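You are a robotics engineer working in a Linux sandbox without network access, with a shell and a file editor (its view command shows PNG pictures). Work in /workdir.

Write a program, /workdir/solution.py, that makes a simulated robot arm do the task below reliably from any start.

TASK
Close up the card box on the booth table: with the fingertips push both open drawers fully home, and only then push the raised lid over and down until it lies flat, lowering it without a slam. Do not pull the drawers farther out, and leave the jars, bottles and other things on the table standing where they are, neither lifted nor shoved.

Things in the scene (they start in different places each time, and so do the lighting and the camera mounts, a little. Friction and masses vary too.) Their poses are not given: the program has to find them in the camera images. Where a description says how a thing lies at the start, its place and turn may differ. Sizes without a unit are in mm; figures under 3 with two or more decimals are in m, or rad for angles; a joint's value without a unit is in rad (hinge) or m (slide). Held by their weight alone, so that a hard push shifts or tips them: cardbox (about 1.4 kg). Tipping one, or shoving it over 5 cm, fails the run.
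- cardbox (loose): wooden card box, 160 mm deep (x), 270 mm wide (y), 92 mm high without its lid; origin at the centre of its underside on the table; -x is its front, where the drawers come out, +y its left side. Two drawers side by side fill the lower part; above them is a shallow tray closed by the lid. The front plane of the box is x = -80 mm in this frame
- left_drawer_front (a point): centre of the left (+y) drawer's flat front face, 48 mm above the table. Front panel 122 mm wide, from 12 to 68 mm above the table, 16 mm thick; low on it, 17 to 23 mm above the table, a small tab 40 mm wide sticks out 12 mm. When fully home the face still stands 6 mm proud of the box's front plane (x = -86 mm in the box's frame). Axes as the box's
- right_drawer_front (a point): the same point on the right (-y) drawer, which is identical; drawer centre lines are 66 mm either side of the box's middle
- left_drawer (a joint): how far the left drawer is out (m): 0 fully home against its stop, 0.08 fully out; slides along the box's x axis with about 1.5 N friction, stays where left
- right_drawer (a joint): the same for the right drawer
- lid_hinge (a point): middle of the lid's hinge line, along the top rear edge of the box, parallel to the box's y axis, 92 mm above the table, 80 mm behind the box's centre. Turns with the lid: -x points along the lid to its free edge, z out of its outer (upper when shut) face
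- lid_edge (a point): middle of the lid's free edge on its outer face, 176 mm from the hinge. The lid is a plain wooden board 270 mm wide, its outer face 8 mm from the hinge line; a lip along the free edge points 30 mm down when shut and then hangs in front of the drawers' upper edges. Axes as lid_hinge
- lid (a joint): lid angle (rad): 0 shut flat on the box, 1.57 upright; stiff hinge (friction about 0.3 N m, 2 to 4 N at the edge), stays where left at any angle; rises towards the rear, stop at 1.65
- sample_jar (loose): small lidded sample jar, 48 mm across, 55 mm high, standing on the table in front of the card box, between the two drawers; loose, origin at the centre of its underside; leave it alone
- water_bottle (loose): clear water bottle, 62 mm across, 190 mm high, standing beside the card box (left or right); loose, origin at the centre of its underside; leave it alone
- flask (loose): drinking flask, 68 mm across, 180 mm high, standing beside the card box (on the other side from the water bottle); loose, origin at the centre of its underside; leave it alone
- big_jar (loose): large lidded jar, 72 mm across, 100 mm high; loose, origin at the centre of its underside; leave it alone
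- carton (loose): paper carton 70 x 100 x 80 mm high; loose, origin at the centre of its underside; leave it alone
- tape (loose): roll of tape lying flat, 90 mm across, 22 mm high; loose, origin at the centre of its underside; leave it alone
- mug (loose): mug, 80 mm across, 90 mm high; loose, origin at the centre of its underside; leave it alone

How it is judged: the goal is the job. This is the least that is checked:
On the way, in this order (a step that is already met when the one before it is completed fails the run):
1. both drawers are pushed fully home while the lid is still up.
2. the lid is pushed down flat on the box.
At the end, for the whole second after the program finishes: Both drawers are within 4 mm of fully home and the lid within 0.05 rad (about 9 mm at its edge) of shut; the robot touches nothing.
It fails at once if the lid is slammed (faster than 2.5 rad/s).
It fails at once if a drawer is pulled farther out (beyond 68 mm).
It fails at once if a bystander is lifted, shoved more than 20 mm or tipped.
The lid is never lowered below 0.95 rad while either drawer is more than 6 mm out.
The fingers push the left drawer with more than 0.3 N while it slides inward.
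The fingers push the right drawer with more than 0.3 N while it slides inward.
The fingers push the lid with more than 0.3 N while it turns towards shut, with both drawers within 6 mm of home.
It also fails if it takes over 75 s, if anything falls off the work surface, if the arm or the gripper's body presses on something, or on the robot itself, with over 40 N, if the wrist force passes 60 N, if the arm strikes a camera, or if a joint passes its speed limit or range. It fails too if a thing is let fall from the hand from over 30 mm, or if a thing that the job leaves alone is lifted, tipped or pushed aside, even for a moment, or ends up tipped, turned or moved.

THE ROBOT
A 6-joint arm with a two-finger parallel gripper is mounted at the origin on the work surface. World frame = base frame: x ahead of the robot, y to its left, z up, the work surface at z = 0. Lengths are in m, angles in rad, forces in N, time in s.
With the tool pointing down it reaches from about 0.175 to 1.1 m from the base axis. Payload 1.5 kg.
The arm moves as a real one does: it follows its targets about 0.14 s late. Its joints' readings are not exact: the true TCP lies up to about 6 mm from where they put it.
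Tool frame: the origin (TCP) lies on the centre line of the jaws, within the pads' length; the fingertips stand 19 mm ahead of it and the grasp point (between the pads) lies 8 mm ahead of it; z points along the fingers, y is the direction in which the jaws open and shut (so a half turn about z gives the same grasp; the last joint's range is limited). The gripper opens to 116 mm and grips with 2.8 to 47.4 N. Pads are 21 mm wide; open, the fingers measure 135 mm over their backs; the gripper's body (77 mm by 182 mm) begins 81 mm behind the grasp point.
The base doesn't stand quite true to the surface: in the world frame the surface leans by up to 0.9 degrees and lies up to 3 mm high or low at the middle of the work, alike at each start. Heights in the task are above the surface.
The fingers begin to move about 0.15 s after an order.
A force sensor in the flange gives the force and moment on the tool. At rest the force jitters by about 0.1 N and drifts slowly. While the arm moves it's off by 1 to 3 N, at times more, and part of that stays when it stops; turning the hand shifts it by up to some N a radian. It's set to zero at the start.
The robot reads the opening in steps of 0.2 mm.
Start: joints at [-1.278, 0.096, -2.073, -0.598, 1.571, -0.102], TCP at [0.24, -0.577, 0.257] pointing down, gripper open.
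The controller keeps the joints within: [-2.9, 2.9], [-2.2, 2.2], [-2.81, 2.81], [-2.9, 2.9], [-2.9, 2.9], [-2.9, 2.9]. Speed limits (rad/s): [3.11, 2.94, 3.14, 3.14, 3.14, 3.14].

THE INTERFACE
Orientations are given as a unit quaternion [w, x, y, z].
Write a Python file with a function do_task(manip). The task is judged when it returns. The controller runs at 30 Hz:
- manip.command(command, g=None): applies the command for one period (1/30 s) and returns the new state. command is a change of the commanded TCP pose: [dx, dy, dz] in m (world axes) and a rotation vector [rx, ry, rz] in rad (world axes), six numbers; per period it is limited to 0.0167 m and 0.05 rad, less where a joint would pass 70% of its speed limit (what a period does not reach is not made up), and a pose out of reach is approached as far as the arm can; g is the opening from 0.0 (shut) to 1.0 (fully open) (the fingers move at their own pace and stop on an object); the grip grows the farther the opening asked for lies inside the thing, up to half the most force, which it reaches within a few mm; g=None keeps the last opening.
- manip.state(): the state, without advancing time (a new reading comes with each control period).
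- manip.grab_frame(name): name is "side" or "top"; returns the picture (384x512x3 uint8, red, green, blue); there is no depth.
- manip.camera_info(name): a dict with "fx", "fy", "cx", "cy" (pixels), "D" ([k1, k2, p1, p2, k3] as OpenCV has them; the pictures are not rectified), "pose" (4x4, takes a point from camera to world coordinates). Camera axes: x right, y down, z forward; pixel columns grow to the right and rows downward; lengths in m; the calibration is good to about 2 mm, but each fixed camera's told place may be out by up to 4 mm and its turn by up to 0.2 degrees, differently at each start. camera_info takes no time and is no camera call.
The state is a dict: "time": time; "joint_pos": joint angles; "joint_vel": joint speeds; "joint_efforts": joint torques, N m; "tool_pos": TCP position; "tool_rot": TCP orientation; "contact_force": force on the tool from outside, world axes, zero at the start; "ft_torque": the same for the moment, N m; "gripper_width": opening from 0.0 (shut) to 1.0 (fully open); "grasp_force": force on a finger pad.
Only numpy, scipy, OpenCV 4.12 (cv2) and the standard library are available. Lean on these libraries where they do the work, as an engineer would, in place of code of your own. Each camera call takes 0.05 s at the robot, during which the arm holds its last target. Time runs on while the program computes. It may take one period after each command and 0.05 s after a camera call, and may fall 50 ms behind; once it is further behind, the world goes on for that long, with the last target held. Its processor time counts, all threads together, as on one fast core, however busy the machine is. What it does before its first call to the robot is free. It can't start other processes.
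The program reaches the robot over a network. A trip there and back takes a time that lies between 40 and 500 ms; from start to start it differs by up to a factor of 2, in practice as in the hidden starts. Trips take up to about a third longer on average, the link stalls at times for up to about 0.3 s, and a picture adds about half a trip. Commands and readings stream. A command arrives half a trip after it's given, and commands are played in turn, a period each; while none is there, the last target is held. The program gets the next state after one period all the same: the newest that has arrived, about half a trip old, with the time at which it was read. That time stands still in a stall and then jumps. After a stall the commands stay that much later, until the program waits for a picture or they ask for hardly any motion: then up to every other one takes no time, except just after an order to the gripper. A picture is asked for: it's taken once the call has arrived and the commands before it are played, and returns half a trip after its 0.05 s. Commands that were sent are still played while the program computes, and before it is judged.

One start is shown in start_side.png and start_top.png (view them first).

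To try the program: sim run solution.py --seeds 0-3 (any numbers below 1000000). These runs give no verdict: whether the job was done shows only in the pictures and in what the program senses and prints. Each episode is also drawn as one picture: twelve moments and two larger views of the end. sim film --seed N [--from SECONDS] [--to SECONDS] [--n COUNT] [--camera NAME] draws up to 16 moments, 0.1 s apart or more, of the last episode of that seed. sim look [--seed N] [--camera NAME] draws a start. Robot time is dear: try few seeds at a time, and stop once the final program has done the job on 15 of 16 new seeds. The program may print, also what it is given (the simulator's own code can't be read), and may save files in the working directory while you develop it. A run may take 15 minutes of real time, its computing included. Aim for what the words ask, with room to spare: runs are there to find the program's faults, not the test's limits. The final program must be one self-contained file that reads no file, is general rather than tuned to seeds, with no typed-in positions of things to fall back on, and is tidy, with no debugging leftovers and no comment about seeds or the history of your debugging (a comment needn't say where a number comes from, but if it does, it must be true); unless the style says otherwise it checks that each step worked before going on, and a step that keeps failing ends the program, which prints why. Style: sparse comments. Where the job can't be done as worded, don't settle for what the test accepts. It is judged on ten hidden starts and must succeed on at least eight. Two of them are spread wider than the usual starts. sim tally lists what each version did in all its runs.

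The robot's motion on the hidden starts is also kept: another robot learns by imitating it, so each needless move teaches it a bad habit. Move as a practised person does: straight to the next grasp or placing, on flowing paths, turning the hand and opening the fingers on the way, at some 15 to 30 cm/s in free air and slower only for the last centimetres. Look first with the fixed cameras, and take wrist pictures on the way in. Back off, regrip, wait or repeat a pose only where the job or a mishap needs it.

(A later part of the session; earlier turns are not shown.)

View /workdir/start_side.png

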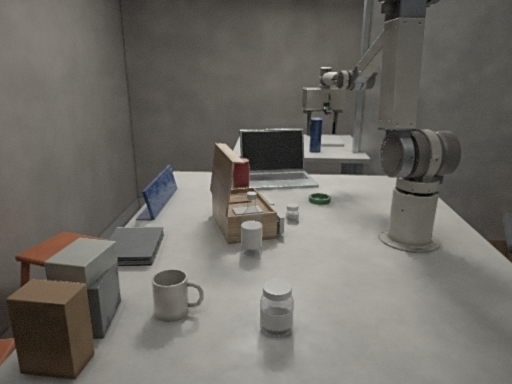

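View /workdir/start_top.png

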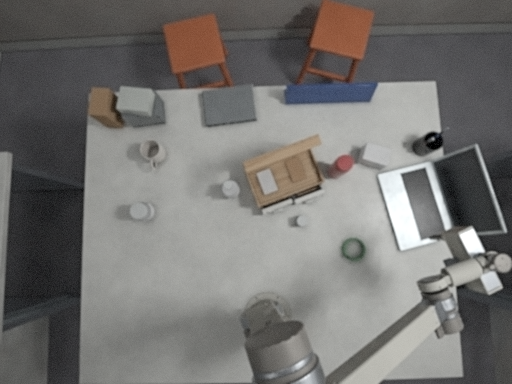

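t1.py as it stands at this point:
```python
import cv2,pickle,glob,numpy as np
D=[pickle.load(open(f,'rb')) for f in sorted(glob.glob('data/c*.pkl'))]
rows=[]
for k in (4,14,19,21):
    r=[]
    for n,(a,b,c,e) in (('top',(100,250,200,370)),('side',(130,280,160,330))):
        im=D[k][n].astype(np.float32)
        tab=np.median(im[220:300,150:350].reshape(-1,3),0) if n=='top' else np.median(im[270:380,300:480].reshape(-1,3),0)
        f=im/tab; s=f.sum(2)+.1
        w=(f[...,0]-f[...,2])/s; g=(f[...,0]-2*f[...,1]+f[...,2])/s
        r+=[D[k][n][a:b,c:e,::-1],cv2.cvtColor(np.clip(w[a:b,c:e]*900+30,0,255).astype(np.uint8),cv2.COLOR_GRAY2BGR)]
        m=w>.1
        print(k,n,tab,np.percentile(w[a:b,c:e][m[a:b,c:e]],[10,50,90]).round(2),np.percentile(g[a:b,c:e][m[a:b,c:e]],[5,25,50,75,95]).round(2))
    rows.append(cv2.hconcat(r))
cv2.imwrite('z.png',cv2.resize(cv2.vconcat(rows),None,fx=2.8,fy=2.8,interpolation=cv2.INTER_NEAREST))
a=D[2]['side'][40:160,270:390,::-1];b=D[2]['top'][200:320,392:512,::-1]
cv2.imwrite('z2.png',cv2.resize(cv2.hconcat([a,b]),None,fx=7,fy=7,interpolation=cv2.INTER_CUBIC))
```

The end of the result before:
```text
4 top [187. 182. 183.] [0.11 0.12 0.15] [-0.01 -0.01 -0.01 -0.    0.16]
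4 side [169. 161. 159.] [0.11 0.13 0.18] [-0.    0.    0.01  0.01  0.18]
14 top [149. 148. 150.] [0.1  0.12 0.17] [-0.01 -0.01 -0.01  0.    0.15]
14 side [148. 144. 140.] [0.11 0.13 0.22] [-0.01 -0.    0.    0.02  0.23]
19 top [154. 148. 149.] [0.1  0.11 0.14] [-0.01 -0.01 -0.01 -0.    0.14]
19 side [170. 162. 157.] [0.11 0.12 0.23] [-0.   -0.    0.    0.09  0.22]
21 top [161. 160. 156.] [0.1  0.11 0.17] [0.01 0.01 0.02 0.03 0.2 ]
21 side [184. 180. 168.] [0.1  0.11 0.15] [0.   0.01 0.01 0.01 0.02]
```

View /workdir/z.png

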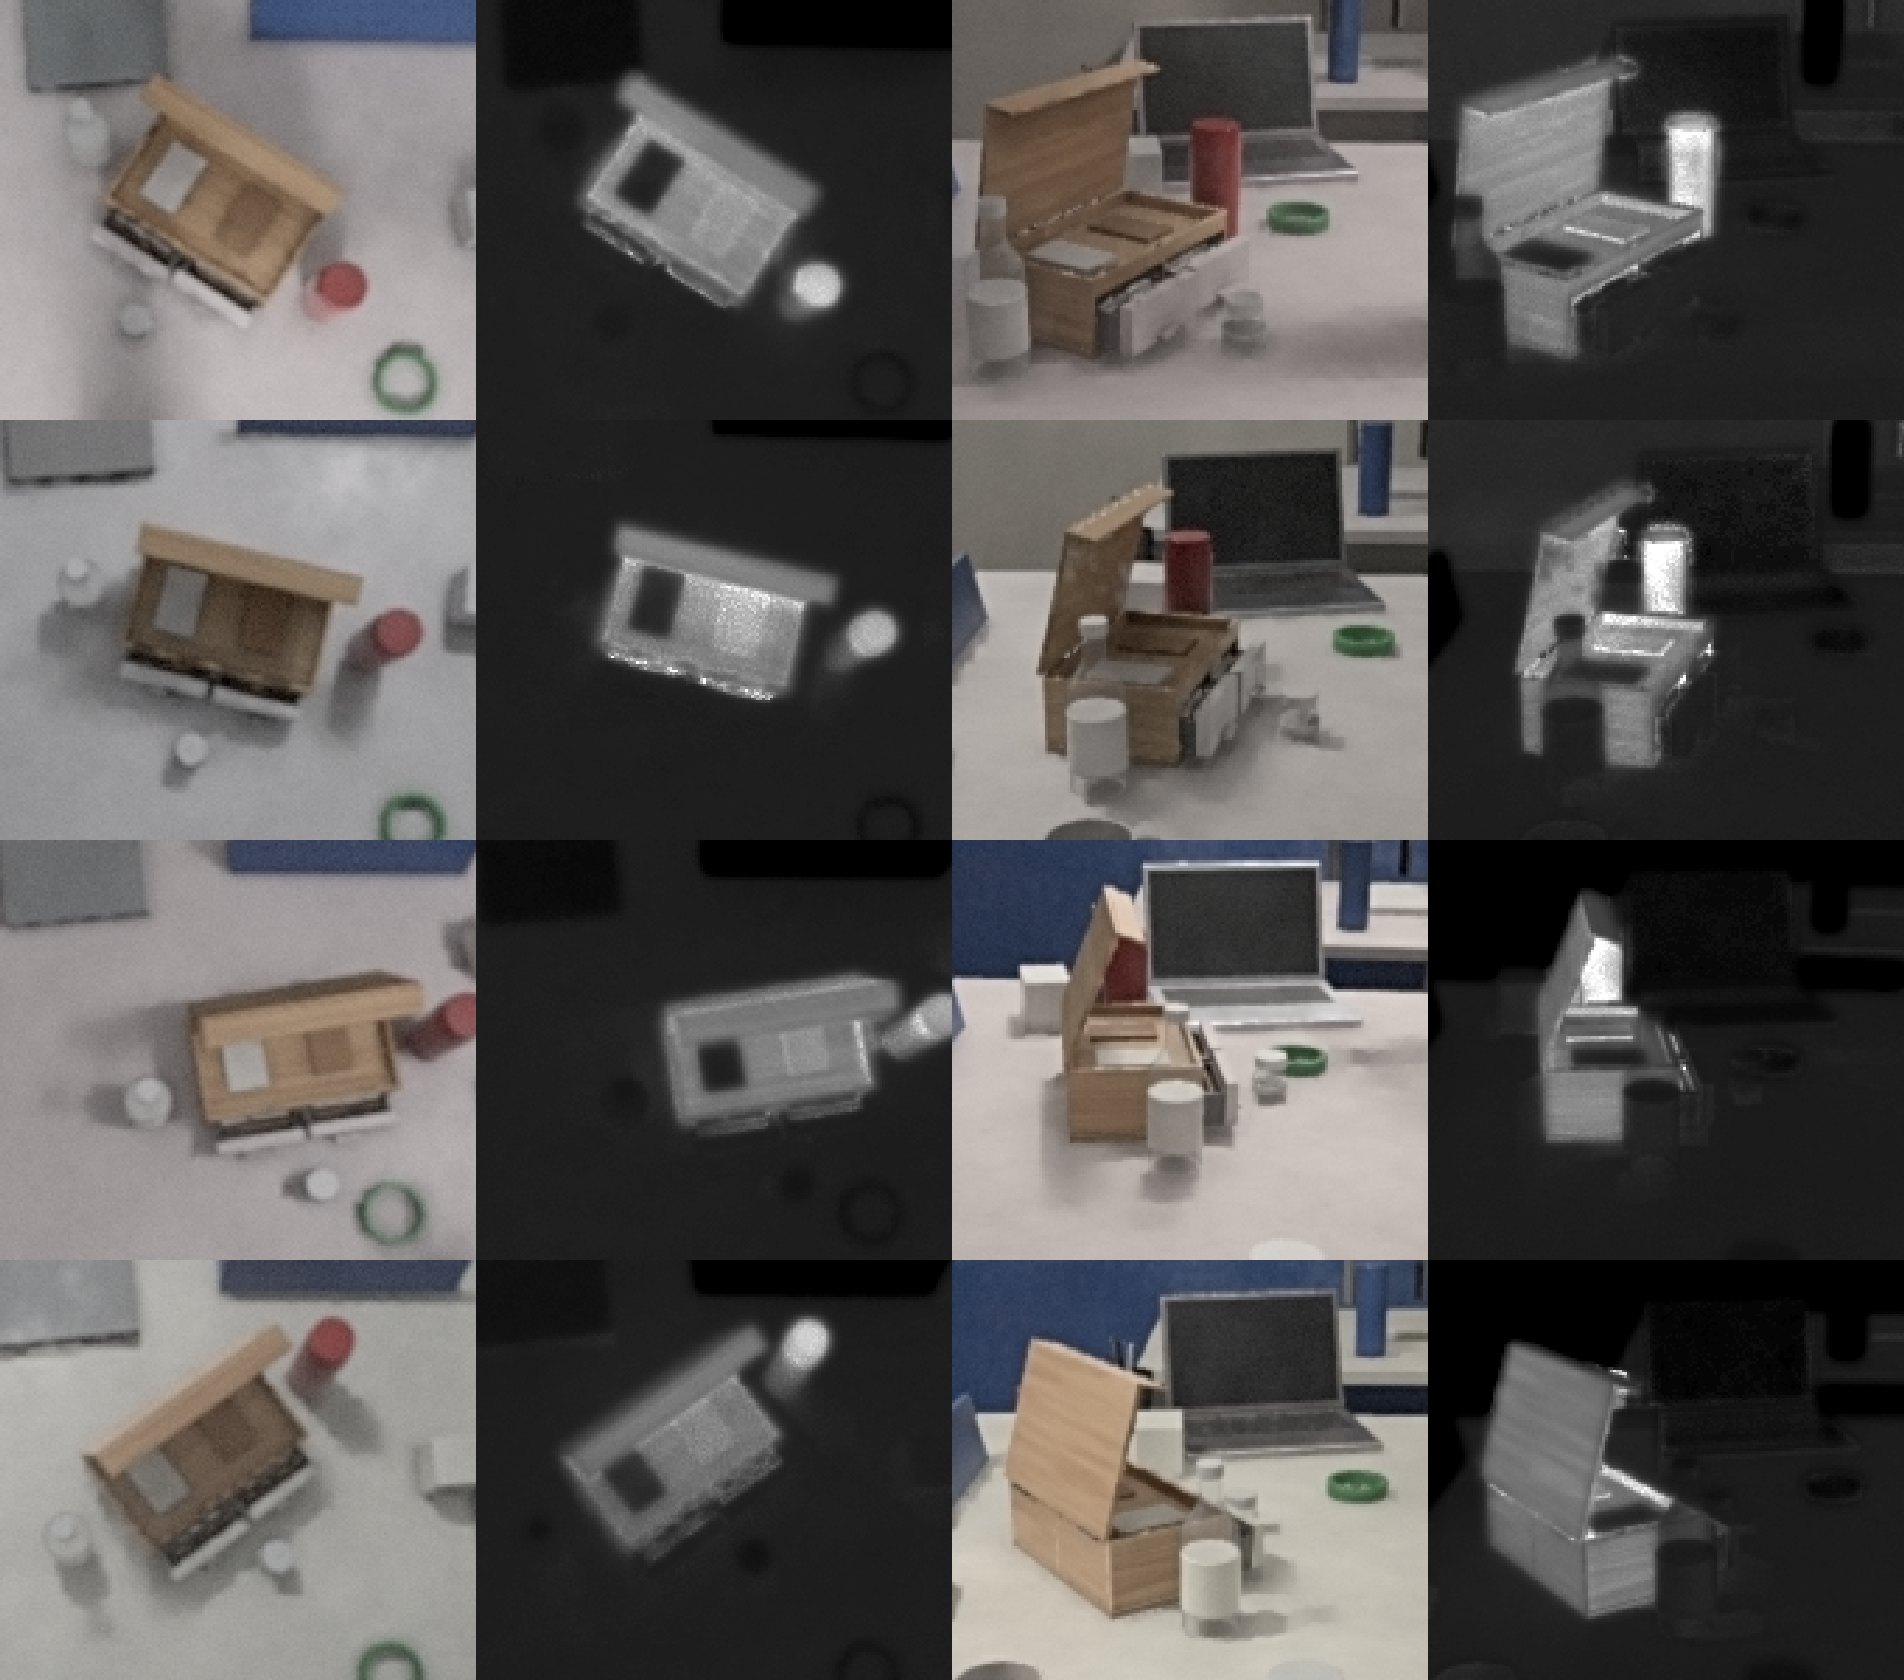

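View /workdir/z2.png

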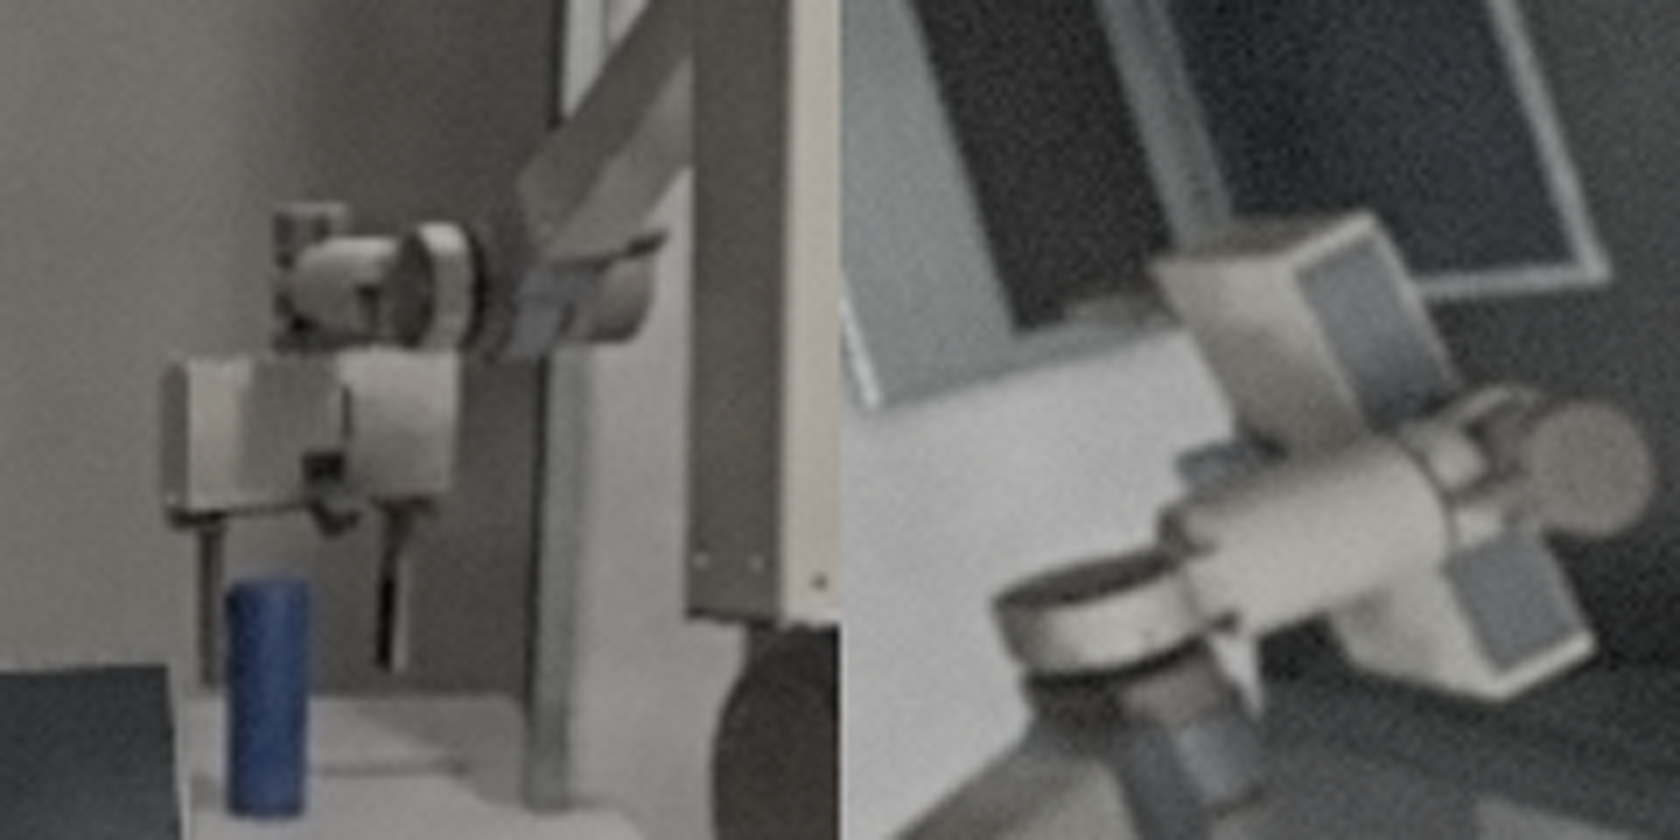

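```bash
cd /workdir; cat > vis.py <<'E'
import itertools

import cv2
import numpy as np
from scipy.ndimage import gaussian_filter1d, map_coordinates
from scipy.optimize import least_squares
from scipy.spatial.transform import Rotation

# Box frame: origin under the box's centre, -x its front. Lid frame: origin on the hinge.
HINGE = np.array([0.080, 0.0, 0.092])
LID_LENGTH, LID_THICKNESS = 0.176, 0.008
HOME_X = -0.086
DRAWER_Y, DRAWER_TOP, PANEL_THICKNESS = 0.066, 0.068, 0.016
JAR_RADIUS, JAR_HEIGHT = 0.024, 0.055


class Failure(Exception):
    pass


def cuboid(x, y, z):
    return np.array(list(itertools.product(x, y, z)))


BODY = cuboid((-0.080, 0.080), (-0.135, 0.135), (0.0, 0.092))
BOARD = cuboid((-LID_LENGTH, 0.0), (-0.135, 0.135), (0.0, LID_THICKNESS))
LIP = cuboid((-LID_LENGTH, -0.168), (-0.135, 0.135), (-0.030, LID_THICKNESS))
DRAWERS = cuboid((-0.110, -0.080), (-0.127, 0.127), (0.012, DRAWER_TOP))


def lid_to_box(points, angle):
    return Rotation.from_rotvec([0.0, angle, 0.0]).apply(points) + HINGE


class Box:
    def __init__(self, x, y, z, yaw, lid):
        self.origin = np.array([x, y, z])
        self.yaw, self.lid = yaw, lid
        self.axes = Rotation.from_rotvec([0.0, 0.0, yaw]).as_matrix()

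    def to_world(self, points):
        return np.asarray(points) @ self.axes.T + self.origin

    def to_box(self, points):
        return (np.asarray(points) - self.origin) @ self.axes

    def corners(self):
        """Body, lid board and lip, eight corners each."""
        return self.to_world(np.vstack([BODY, lid_to_box(np.vstack([BOARD, LIP]), self.lid)]))


class View:
    """One white-balanced picture with its calibration."""

    def __init__(self, picture, info):
        self.matrix = np.array([[info["fx"], 0, info["cx"]], [0, info["fy"], info["cy"]], [0, 0, 1]])
        self.distortion = np.asarray(info["D"], float)
        self.pose = np.asarray(info["pose"], float)
        inverse = np.linalg.inv(self.pose)
        self.rvec, self.tvec = cv2.Rodrigues(inverse[:3, :3])[0], inverse[:3, 3].copy()
        self.shift = np.zeros(2)
        table = np.array(list(itertools.product(np.linspace(0.2, 0.7, 12), np.linspace(-0.3, 0.3, 12), [0.0])))
        self.rgb = picture.astype(np.float32)
        self.rgb /= np.median(self.sample(self.rgb, self.project(table)), axis=0)
        r, g, b = cv2.split(cv2.GaussianBlur(self.rgb, (0, 0), 0.7))
        self.grey = cv2.cvtColor(self.rgb, cv2.COLOR_RGB2GRAY)
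        self.warmth = (r - b) / (r + g + b + 0.3)
        self.wood = ((self.warmth > 0.055) & (g - b > 0.27 * (r - b))).astype(np.uint8)

    def project(self, points):
        flat = np.ascontiguousarray(points, float).reshape(-1, 3)
        pixels = cv2.projectPoints(flat, self.rvec, self.tvec, self.matrix, self.distortion)[0]
        return pixels.reshape(np.shape(points)[:-1] + (2,)) + self.shift

    def on_plane(self, pixels, z):
        flat = cv2.undistortPoints(np.asarray(pixels, float).reshape(-1, 1, 2), self.matrix, self.distortion)
        rays = np.c_[flat[:, 0], np.ones(len(flat))] @ self.pose[:3, :3].T
        return self.pose[:3, 3] + rays * ((z - self.pose[2, 3]) / rays[:, 2:])

    @staticmethod
    def sample(image, pixels):
        grid = np.asarray(pixels, np.float32)
        values = cv2.remap(image, grid.reshape(-1, grid.shape[-2], 2), None, cv2.INTER_CUBIC,
                           borderMode=cv2.BORDER_REPLICATE)
        return values.reshape(grid.shape[:-1] + image.shape[2:])

    def silhouette(self, box):
        mask = np.zeros(self.wood.shape, np.uint8)
        for part in self.project(box.corners()).reshape(3, 8, 2):
            cv2.fillConvexPoly(mask, cv2.convexHull(np.int32(part * 16)), 1, shift=4)
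        return mask

    def overlap(self, box):
        """Wooden pixels inside the box's silhouette less the other pixels inside it."""
        mask = self.silhouette(box)
        return 2 * cv2.countNonZero(mask & self.wood) - cv2.countNonZero(mask)


def rough_box(top, side):
    """The best match among the wooden patches of about the box's size in the top view."""
    contours, _ = cv2.findContours(cv2.morphologyEx(top.wood, cv2.MORPH_OPEN, np.ones((3, 3), np.uint8)),
                                   cv2.RETR_EXTERNAL, cv2.CHAIN_APPROX_SIMPLE)
    guesses = []
    for contour in contours:
        outline = top.on_plane(contour[:, 0], HINGE[2])[:, :2].astype(np.float32)
        if not 0.025 < cv2.contourArea(outline) < 0.1:
            continue
        centre, (a, b), angle = cv2.minAreaRect(outline)
        yaw = (np.radians(angle + 90 * (a > b)) + np.pi / 2) % np.pi - np.pi / 2
        ahead = np.array([np.cos(yaw), np.sin(yaw)])
        x, y = centre + ahead * (0.085 - min(a, b) / 2)
        guesses += [np.array([x, y, 0.0, yaw, lid]) for lid in (1.0, 1.2, 1.4, 1.6)]
    if not guesses:
        raise Failure("the card box is not in the top view")

    def score(p):
        box = Box(*p)
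        return top.overlap(box) + 0.5 * side.overlap(box)

    best = max(guesses, key=score)
    best_score = score(best)
    for scale in (1.0, 1.0, 1.0, 0.5, 0.5, 0.25):
        for step in scale * np.diag([0.008, 0.008, 0.0, 0.05, 0.08])[[0, 1, 3, 4]]:
            for trial in (best + step, best - step):
                trial_score = score(trial)
                if trial_score > best_score:
                    best, best_score = trial, trial_score
    return best


def outline_points(view, box):
    """Points on the box's silhouette, as weights of its corners, and their outward normals."""
    pixels = view.project(box.corners())
    hulls = [cv2.convexHull(np.float32(p)) for p in pixels.reshape(3, 8, 2)]
    hulls.append(cv2.convexHull(np.float32(view.project(box.to_world(DRAWERS)))))
    weights, normals = [], []
    for part in range(3):
        ring = 8 * part + cv2.convexHull(np.float32(pixels[8 * part:8 * part + 8]), returnPoints=False)[:, 0]
        for i, j in zip(ring, np.roll(ring, -1)):
            along = pixels[j] - pixels[i]
            length = np.linalg.norm(along)
            for t in np.arange(2.0, length - 1.5, 2.0) / length:
                normal = np.array([along[1], -along[0]]) / length
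                outside = tuple(pixels[i] + t * along + 1.5 * normal)
                if all(cv2.pointPolygonTest(h, outside, False) < 0 for h in hulls):
                    weight = np.zeros(len(pixels))
                    weight[[i, j]] = 1 - t, t
                    weights.append(weight)
                    normals.append(normal)
    return np.array(weights), np.array(normals)


def edge_matches(view, box, reach, sharp):
    """Where the wood really ends near the silhouette: by colour alone, or by full contrast if sharp."""
    weights, normals = outline_points(view, box)
    start = view.project(weights @ box.corners())
    offsets = np.arange(-reach, reach + 0.1, 0.2)
    lines = start[:, None] + offsets[:, None] * normals[:, None]
    ahead, behind = lines + 0.7 * normals[:, None], lines - 0.7 * normals[:, None]
    change = view.sample(view.rgb, behind) - view.sample(view.rgb, ahead)
    strength = np.linalg.norm(change, axis=2) if sharp else change[..., 0] - change[..., 2]
    peak = strength.argmax(axis=1)
    found = start + offsets[peak, None] * normals
    drop = view.sample(view.warmth, found - 2 * normals) - view.sample(view.warmth, found + 2 * normals)
    good = (peak > 0) & (peak < len(offsets) - 1) & (drop > 0.025)
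    return weights[good], normals[good], found[good]


def fit_box(views, start):
    """Fits the box to its outlines, allowing each camera a small pointing error."""
    q = np.r_[start, np.zeros(2 * len(views))]

    def residuals(q, matches):
        corners = Box(*q[:5]).corners()
        errors = []
        for view, shift, (weights, normals, found) in zip(views, q[5:].reshape(-1, 2), matches):
            view.shift = shift
            errors.append(np.sum((view.project(weights @ corners) - found) * normals, axis=1))
        return np.concatenate(errors + [0.7 * q[5:], [q[2] / 0.005]])

    for reach, sharp in ((6, False), (3, False), (2, True), (1.6, True)):
        matches = [edge_matches(view, Box(*q[:5]), reach, sharp) for view in views]
        if min(len(found) for _, _, found in matches) < 20:
            raise Failure("too little of the box's outline is visible")
        q = least_squares(residuals, q, args=(matches,), loss="soft_l1", f_scale=0.4, x_scale="jac",
                          ftol=1e-3, max_nfev=8).x
        errors = residuals(q, matches)
    return Box(*q[:5]), np.median(np.abs(errors))
E
cat > t2.py <<'E'
import pickle,glob,time,sys
from vis import *
cv2.setNumThreads(1)
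D=[pickle.load(open(f,'rb')) for f in sorted(glob.glob('data/c*.pkl'))]
T=[];R=[]
for k,d in enumerate(D):
    t=time.process_time()
    top,side=[View(d[n],d[n+'_info']) for n in('top','side')]
    p=rough_box(top,side);t1=time.process_time()
    b,e=fit_box([top,side],p)
    print(k,p.round(3),b.origin.round(4),round(b.yaw,4),round(b.lid,3),round(e,2),top.shift.round(1),side.shift.round(1),round(t1-t,2),round(time.process_time()-t1,2))
    for v,n in((top,'top'),(side,'side')):
        c=v.project(b.to_world([0,0,.1])).astype(int)-65
        im=cv2.resize(d[n][c[1]:c[1]+130,c[0]:c[0]+130,::-1],None,fx=3.7,fy=3.7,interpolation=cv2.INTER_CUBIC)
        w,_=outline_points(v,b)
        for u in v.project(w@b.corners()): cv2.circle(im,tuple(np.int32(((u-c+.5)*3.7-.5)*16)),12,(0,255,0),-1,16,4)
        T.append(im)
    X,Y=np.meshgrid(np.arange(0.0,-.32,-.001),np.arange(.24,-.24,-.001),indexing='ij')
    R.append(cv2.resize(View.sample(d['top'],top.project(b.to_world(np.dstack([X,Y,X*0+.062]))))[...,::-1],None,fx=.8,fy=.8))
T=T[8:12]+T[28:30]+T[38:48]
cv2.imwrite('z.png',cv2.vconcat([cv2.hconcat(T[i:i+4]) for i in range(0,16,4)]))
cv2.imwrite('z2.png',cv2.vconcat([cv2.hconcat(R[i:i+4]) for i in range(0,24,4)]))
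E
OMP_NUM_THREADS=1 python t2.py
```

View /workdir/z.png

View /workdir/z2.png

```text
0 [ 0.618 -0.14   0.    -0.149  1.4  ] [ 0.6263 -0.1443 -0.0068] -0.1679 1.365 0.24 [-0.1 -0.2] [ 1.1 -0.5] 0.05 0.09
1 [0.567 0.128 0.    0.13  1.4  ] [ 0.5708  0.1286 -0.0016] 0.1433 1.39 0.27 [-0.1  0. ] [0.1 0.1] 0.04 0.09
2 [ 0.623 -0.029  0.     0.132  1.38 ] [ 0.6378 -0.036  -0.0037] 0.1854 1.328 0.22 [-1.8  0.6] [ 0.3 -0.4] 0.03 0.1
3 [0.596 0.112 0.    0.283 1.4  ] [0.5984 0.1155 0.0044] 0.3041 1.382 0.33 [ 1.2 -0.3] [ 0.  -0.2] 0.03 0.09
4 [ 0.585 -0.05   0.    -0.554  1.4  ] [ 0.5872 -0.0507 -0.0033] -0.5562 1.407 0.28 [-0.6  0. ] [-1.4  0.4] 0.03 0.1
5 [ 0.528 -0.051  0.    -0.007  1.32 ] [ 0.5295 -0.057  -0.0007] -0.0159 1.327 0.37 [-2.  -0.1] [-1.6  1.5] 0.03 0.09
6 [0.594 0.061 0.    0.513 1.24 ] [0.601  0.0666 0.0012] 0.501 1.204 0.34 [2.3 4.4] [-0.2 -0.4] 0.03 0.09
7 [0.595 0.094 0.    0.098 1.26 ] [ 0.6044  0.0887 -0.0014] 0.1422 1.22 0.29 [-1.6  2.9] [ 0.  -0.2] 0.03 0.09
8 [0.556 0.096 0.    0.163 1.38 ] [ 0.5622  0.0781 -0.0071] 0.2145 1.383 0.22 [-5.9  0.5] [-0.1 -0.4] 0.03 0.1
9 [ 0.641  0.009  0.    -0.004  1.38 ] [ 0.6337  0.0101 -0.0077] -0.0585 1.431 0.33 [-0.5 -0.9] [-0.5  0.2] 0.03 0.1
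10 [ 0.626 -0.047  0.    -0.15   1.32 ] [ 0.6266 -0.0454 -0.0036] -0.1797 1.327 0.22 [0.4 0. ] [-0.5  0.1] 0.03 0.1
11 [0.628 0.014 0.    0.042 1.24 ] [ 0.643  -0.0182 -0.0093] 0.0162 1.24 0.25 [-7.8  5.7] [1.8 0.7] 0.03 0.11
12 [0.582 0.122 0.    0.153 1.36 ] [ 0.5848  0.1029 -0.0062] 0.1642 1.381 0.21 [-5.8  0.4] [-1.9  0.2] 0.03 0.1
13 [ 0.594  0.13   0.    -0.017  1.34 ] [0.5897 0.124  0.0008] -0.0428 1.363 0.23 [-2.  -0.2] [-0.2  0.5] 0.03 0.09
14 [ 0.572 -0.085  0.    -0.216  1.3  ] [ 0.5702 -0.0936 -0.0032] -0.2259 1.338 0.22 [-2.9  0.2] [-1.6 -0.3] 0.03 0.09
15 [0.602 0.105 0.    0.332 1.34 ] [ 0.6096  0.0931 -0.0038] 0.3526 1.317 0.22 [-5.3  0.2] [-0.2  1.3] 0.03 0.1
16 [ 0.627 -0.124  0.     0.069  1.38 ] [ 0.6329 -0.1521 -0.0157] 0.0732 1.42 0.37 [-6.2  1.8] [-0.4 -2.1] 0.03 0.09
17 [ 0.55  -0.162  0.    -0.352  1.28 ] [ 0.5525 -0.1641 -0.0021] -0.3608 1.308 0.23 [0.  1.1] [-0.2 -2.1] 0.03 0.09
18 [ 0.555  0.1    0.    -0.135  1.38 ] [ 0.5624  0.0964 -0.0055] -0.1121 1.371 0.25 [-0.  -0.2] [-0.4 -0.4] 0.03 0.11
19 [ 0.581 -0.179  0.     0.127  1.22 ] [ 0.5844 -0.1814 -0.0141] 0.1685 1.211 0.2 [ 0.2 -0.1] [-0.1 -4.1] 0.03 0.09
20 [0.556 0.032 0.    0.215 1.3  ] [ 0.5663  0.0224 -0.0013] 0.236 1.219 0.28 [-3.5  1. ] [-0.7  0.6] 0.03 0.1
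21 [ 0.61  -0.056  0.     0.557  1.3  ] [ 0.6085 -0.0561  0.0021] 0.6125 1.3 0.29 [-1.8 -1. ] [0.4 1.2] 0.03 0.1
22 [0.629 0.015 0.    0.544 1.38 ] [0.6264 0.0117 0.0007] 0.5754 1.412 0.21 [-1.9  0.6] [-0.3  0.8] 0.03 0.09
23 [ 0.566 -0.078  0.    -0.382  1.24 ] [ 5.637e-01 -8.100e-02 -4.000e-04] -0.4331 1.259 0.32 [ 0.1 -0.7] [-0.8  0. ] 0.03 0.1
```

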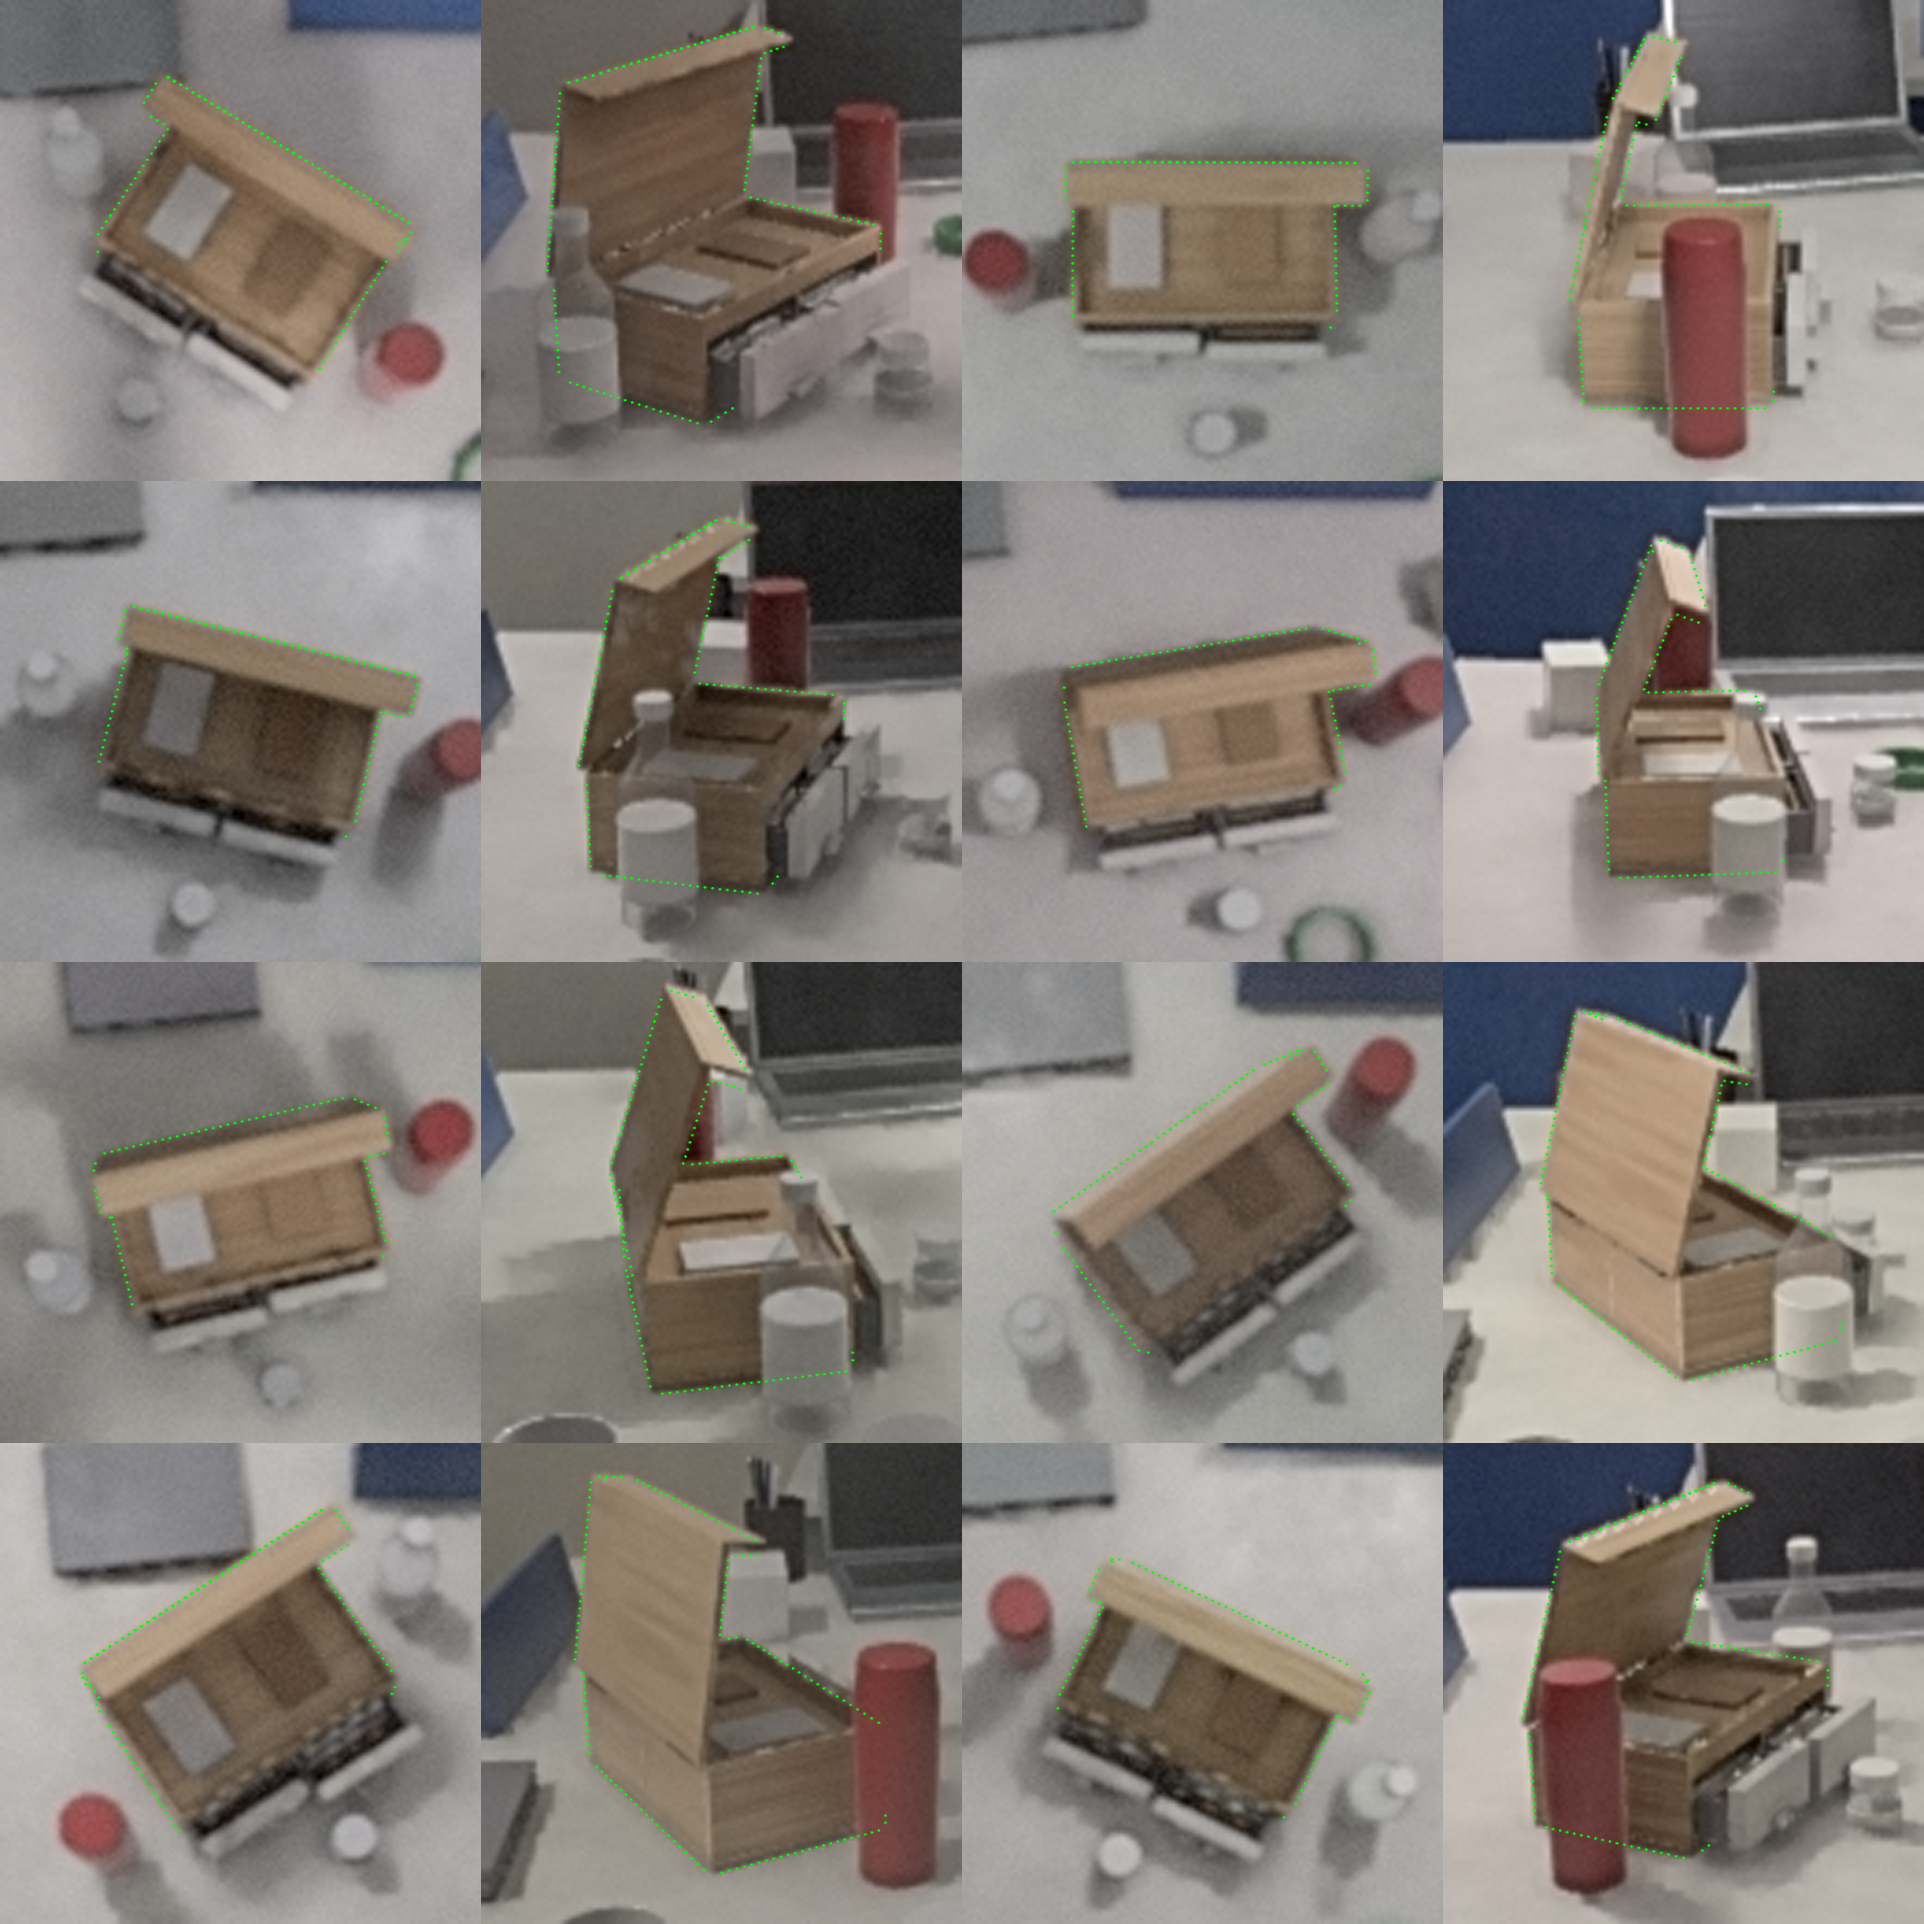

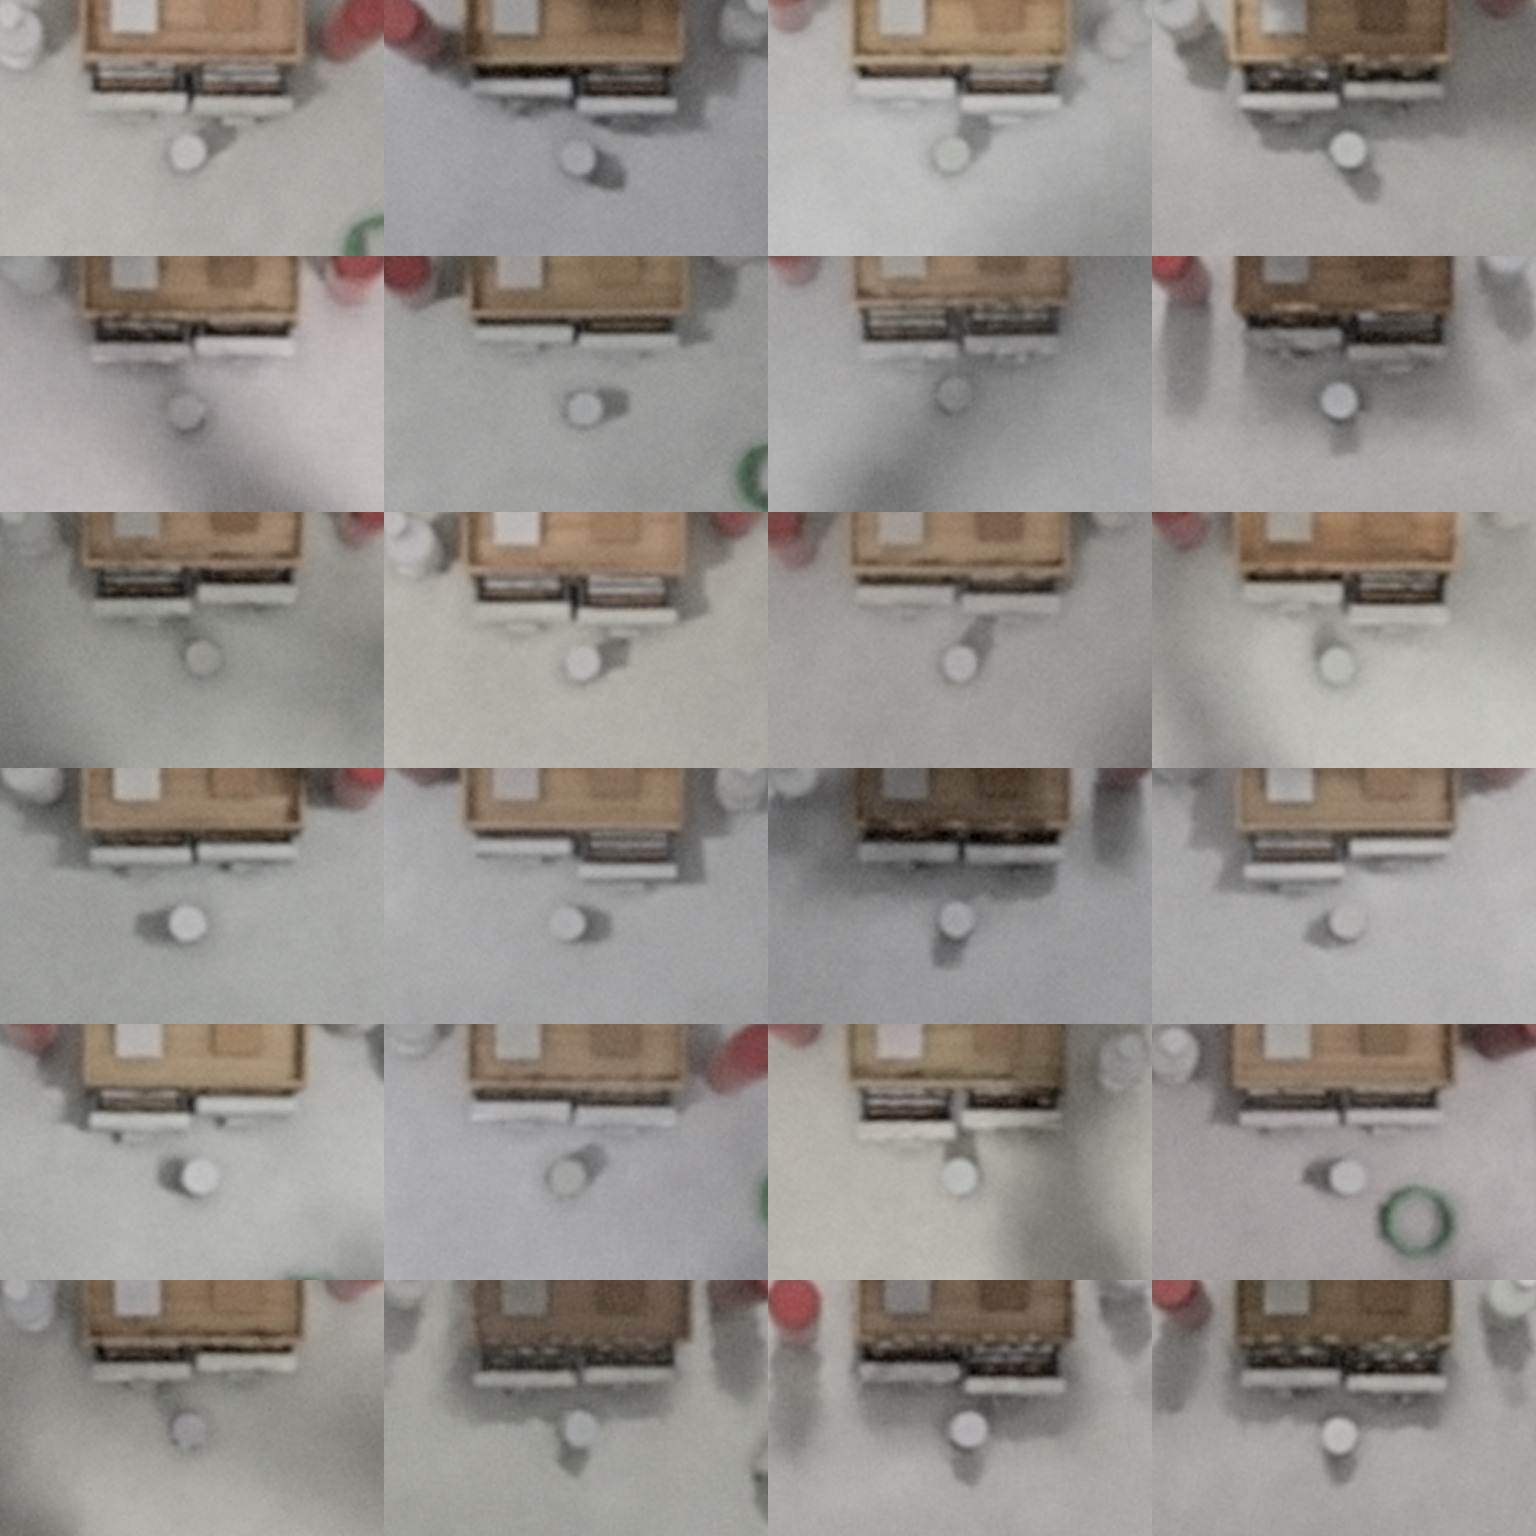

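```bash
cd /workdir; cat > t3.py <<'E'
import pickle,glob,vis
from vis import *
from scipy.sparse import lil_matrix
D=[pickle.load(open(f,'rb')) for f in sorted(glob.glob('data/c*.pkl'))]
S=[]
for d in D:
    vs=[View(d[n],d[n+'_info']) for n in('top','side')]
    b,e=fit_box(vs,rough_box(*vs))
    S.append((vs,[edge_matches(v,b,1.6,True) for v in vs],np.r_[b.origin,b.yaw,b.lid,vs[0].shift,vs[1].shift]))
def res1(g,q,vs,ms):
    lip=cuboid((-.176,-.176+g[0]),(-.135,.135),(-g[1],.008))
    P=np.vstack([BODY,lid_to_box(np.vstack([BOARD,lip]),q[4])])
    P=(Rotation.from_rotvec([g[4],g[5],0])*Rotation.from_rotvec([0,0,q[3]])).apply(P)+q[:3]
    o=[]
    for v,s,(w,n,f),bi in zip(vs,q[5:].reshape(2,2),ms,g[2:4]):
        v.shift=s; e=np.sum((v.project(w@P)-f)*n,1)+bi
        o.append(np.sign(e)*np.sqrt(2*.16*(np.sqrt(1+e*e/.16)-1)))
    return np.concatenate(o+[q[5:]*1.0])
def res(x): return np.concatenate([res1(x[:6],x[6+9*i:15+9*i],*s[:2]) for i,s in enumerate(S)])
x0=np.concatenate([[.008,.03,0,0,0,0]]+[s[2] for s in S])
r=least_squares(res,x0,x_scale='jac',max_nfev=15)
np.set_printoptions(suppress=True,precision=4,linewidth=150)
print(r.x[:6],np.std(r.fun));print(r.x[6:].reshape(-1,9));np.save('glob.npy',r.x)
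E
python t3.py
```

```text
[ 0.0062  0.0318 -0.431  -0.2468  0.0068 -0.0107] 0.3826225369876056
[[ 0.6251 -0.1408 -0.0037 -0.1693  1.3804  0.5676 -0.4475  0.7448  0.3767]
 [ 0.5718  0.1327 -0.001   0.1469  1.4008  0.7708 -0.28    0.0808 -0.0778]
 [ 0.6369 -0.029  -0.0003  0.1872  1.3404 -0.1787  0.0897  0.0285 -0.0425]
 [ 0.599   0.1166  0.005   0.3053  1.4021  1.2572 -0.2163 -0.0019  0.059 ]
 [ 0.5907 -0.0454 -0.0028 -0.5538  1.418   0.3982  0.4634 -0.4464  0.1037]
 [ 0.5328 -0.0472  0.0001 -0.0125  1.3364  0.4742  0.1661 -0.5848  0.6711]
 [ 0.5974  0.0621 -0.0027  0.5065  1.2249  1.112   2.3888 -1.6949 -0.7304]
 [ 0.5992  0.096   0.0007  0.143   1.236   0.4115  2.1481 -1.4395 -0.4496]
 [ 0.5602  0.0966  0.0019  0.2154  1.3958 -0.9767  0.3266 -0.1459 -0.2618]
 [ 0.6361  0.014  -0.0064 -0.0573  1.4441  0.4102 -0.6118  0.2079  0.3474]
 [ 0.6286 -0.0426 -0.0025 -0.1793  1.3364  0.9662  0.0943 -0.0996  0.3205]
 [ 0.6291  0.0091 -0.0002  0.0114  1.2526 -0.8247  2.1226 -0.7899 -0.1723]
 [ 0.5855  0.1229  0.0032  0.1688  1.384  -0.6057  0.5427 -0.7329  0.1917]
 [ 0.5908  0.132   0.0039 -0.0425  1.3728  0.2223 -0.3085  0.353   0.3662]
 [ 0.573  -0.082   0.0015 -0.2245  1.343  -0.1533  0.475  -0.5678 -0.1441]
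 [ 0.6083  0.1098  0.0006  0.3527  1.3275 -0.9993 -0.2526  0.122   0.2843]
 [ 0.6278 -0.1292 -0.0022  0.0668  1.429  -0.8997  0.7888 -0.7596 -0.7971]
 [ 0.5524 -0.1602  0.004  -0.3603  1.3168  0.6013  0.8475 -0.3747 -0.6866]
 [ 0.564   0.0998 -0.0031 -0.1129  1.3815  0.6732 -0.1357  0.0573 -0.2352]
 [ 0.5843 -0.1777 -0.0014  0.1698  1.2241  0.4794  0.1951 -0.3488 -0.727 ]
 [ 0.5657  0.0363  0.0034  0.2367  1.2305 -0.0268  0.542  -0.5107  0.261 ]
 [ 0.6101 -0.0497  0.0028  0.6152  1.3093 -0.2418 -1.1812  0.8631  0.8715]
 [ 0.6261  0.0189  0.0025  0.5763  1.4264 -0.1056  0.234  -0.2646  0.5389]
 [ 0.5671 -0.0782  0.001  -0.4308  1.2674  0.7293 -0.3633 -0.0315  0.2524]]
```

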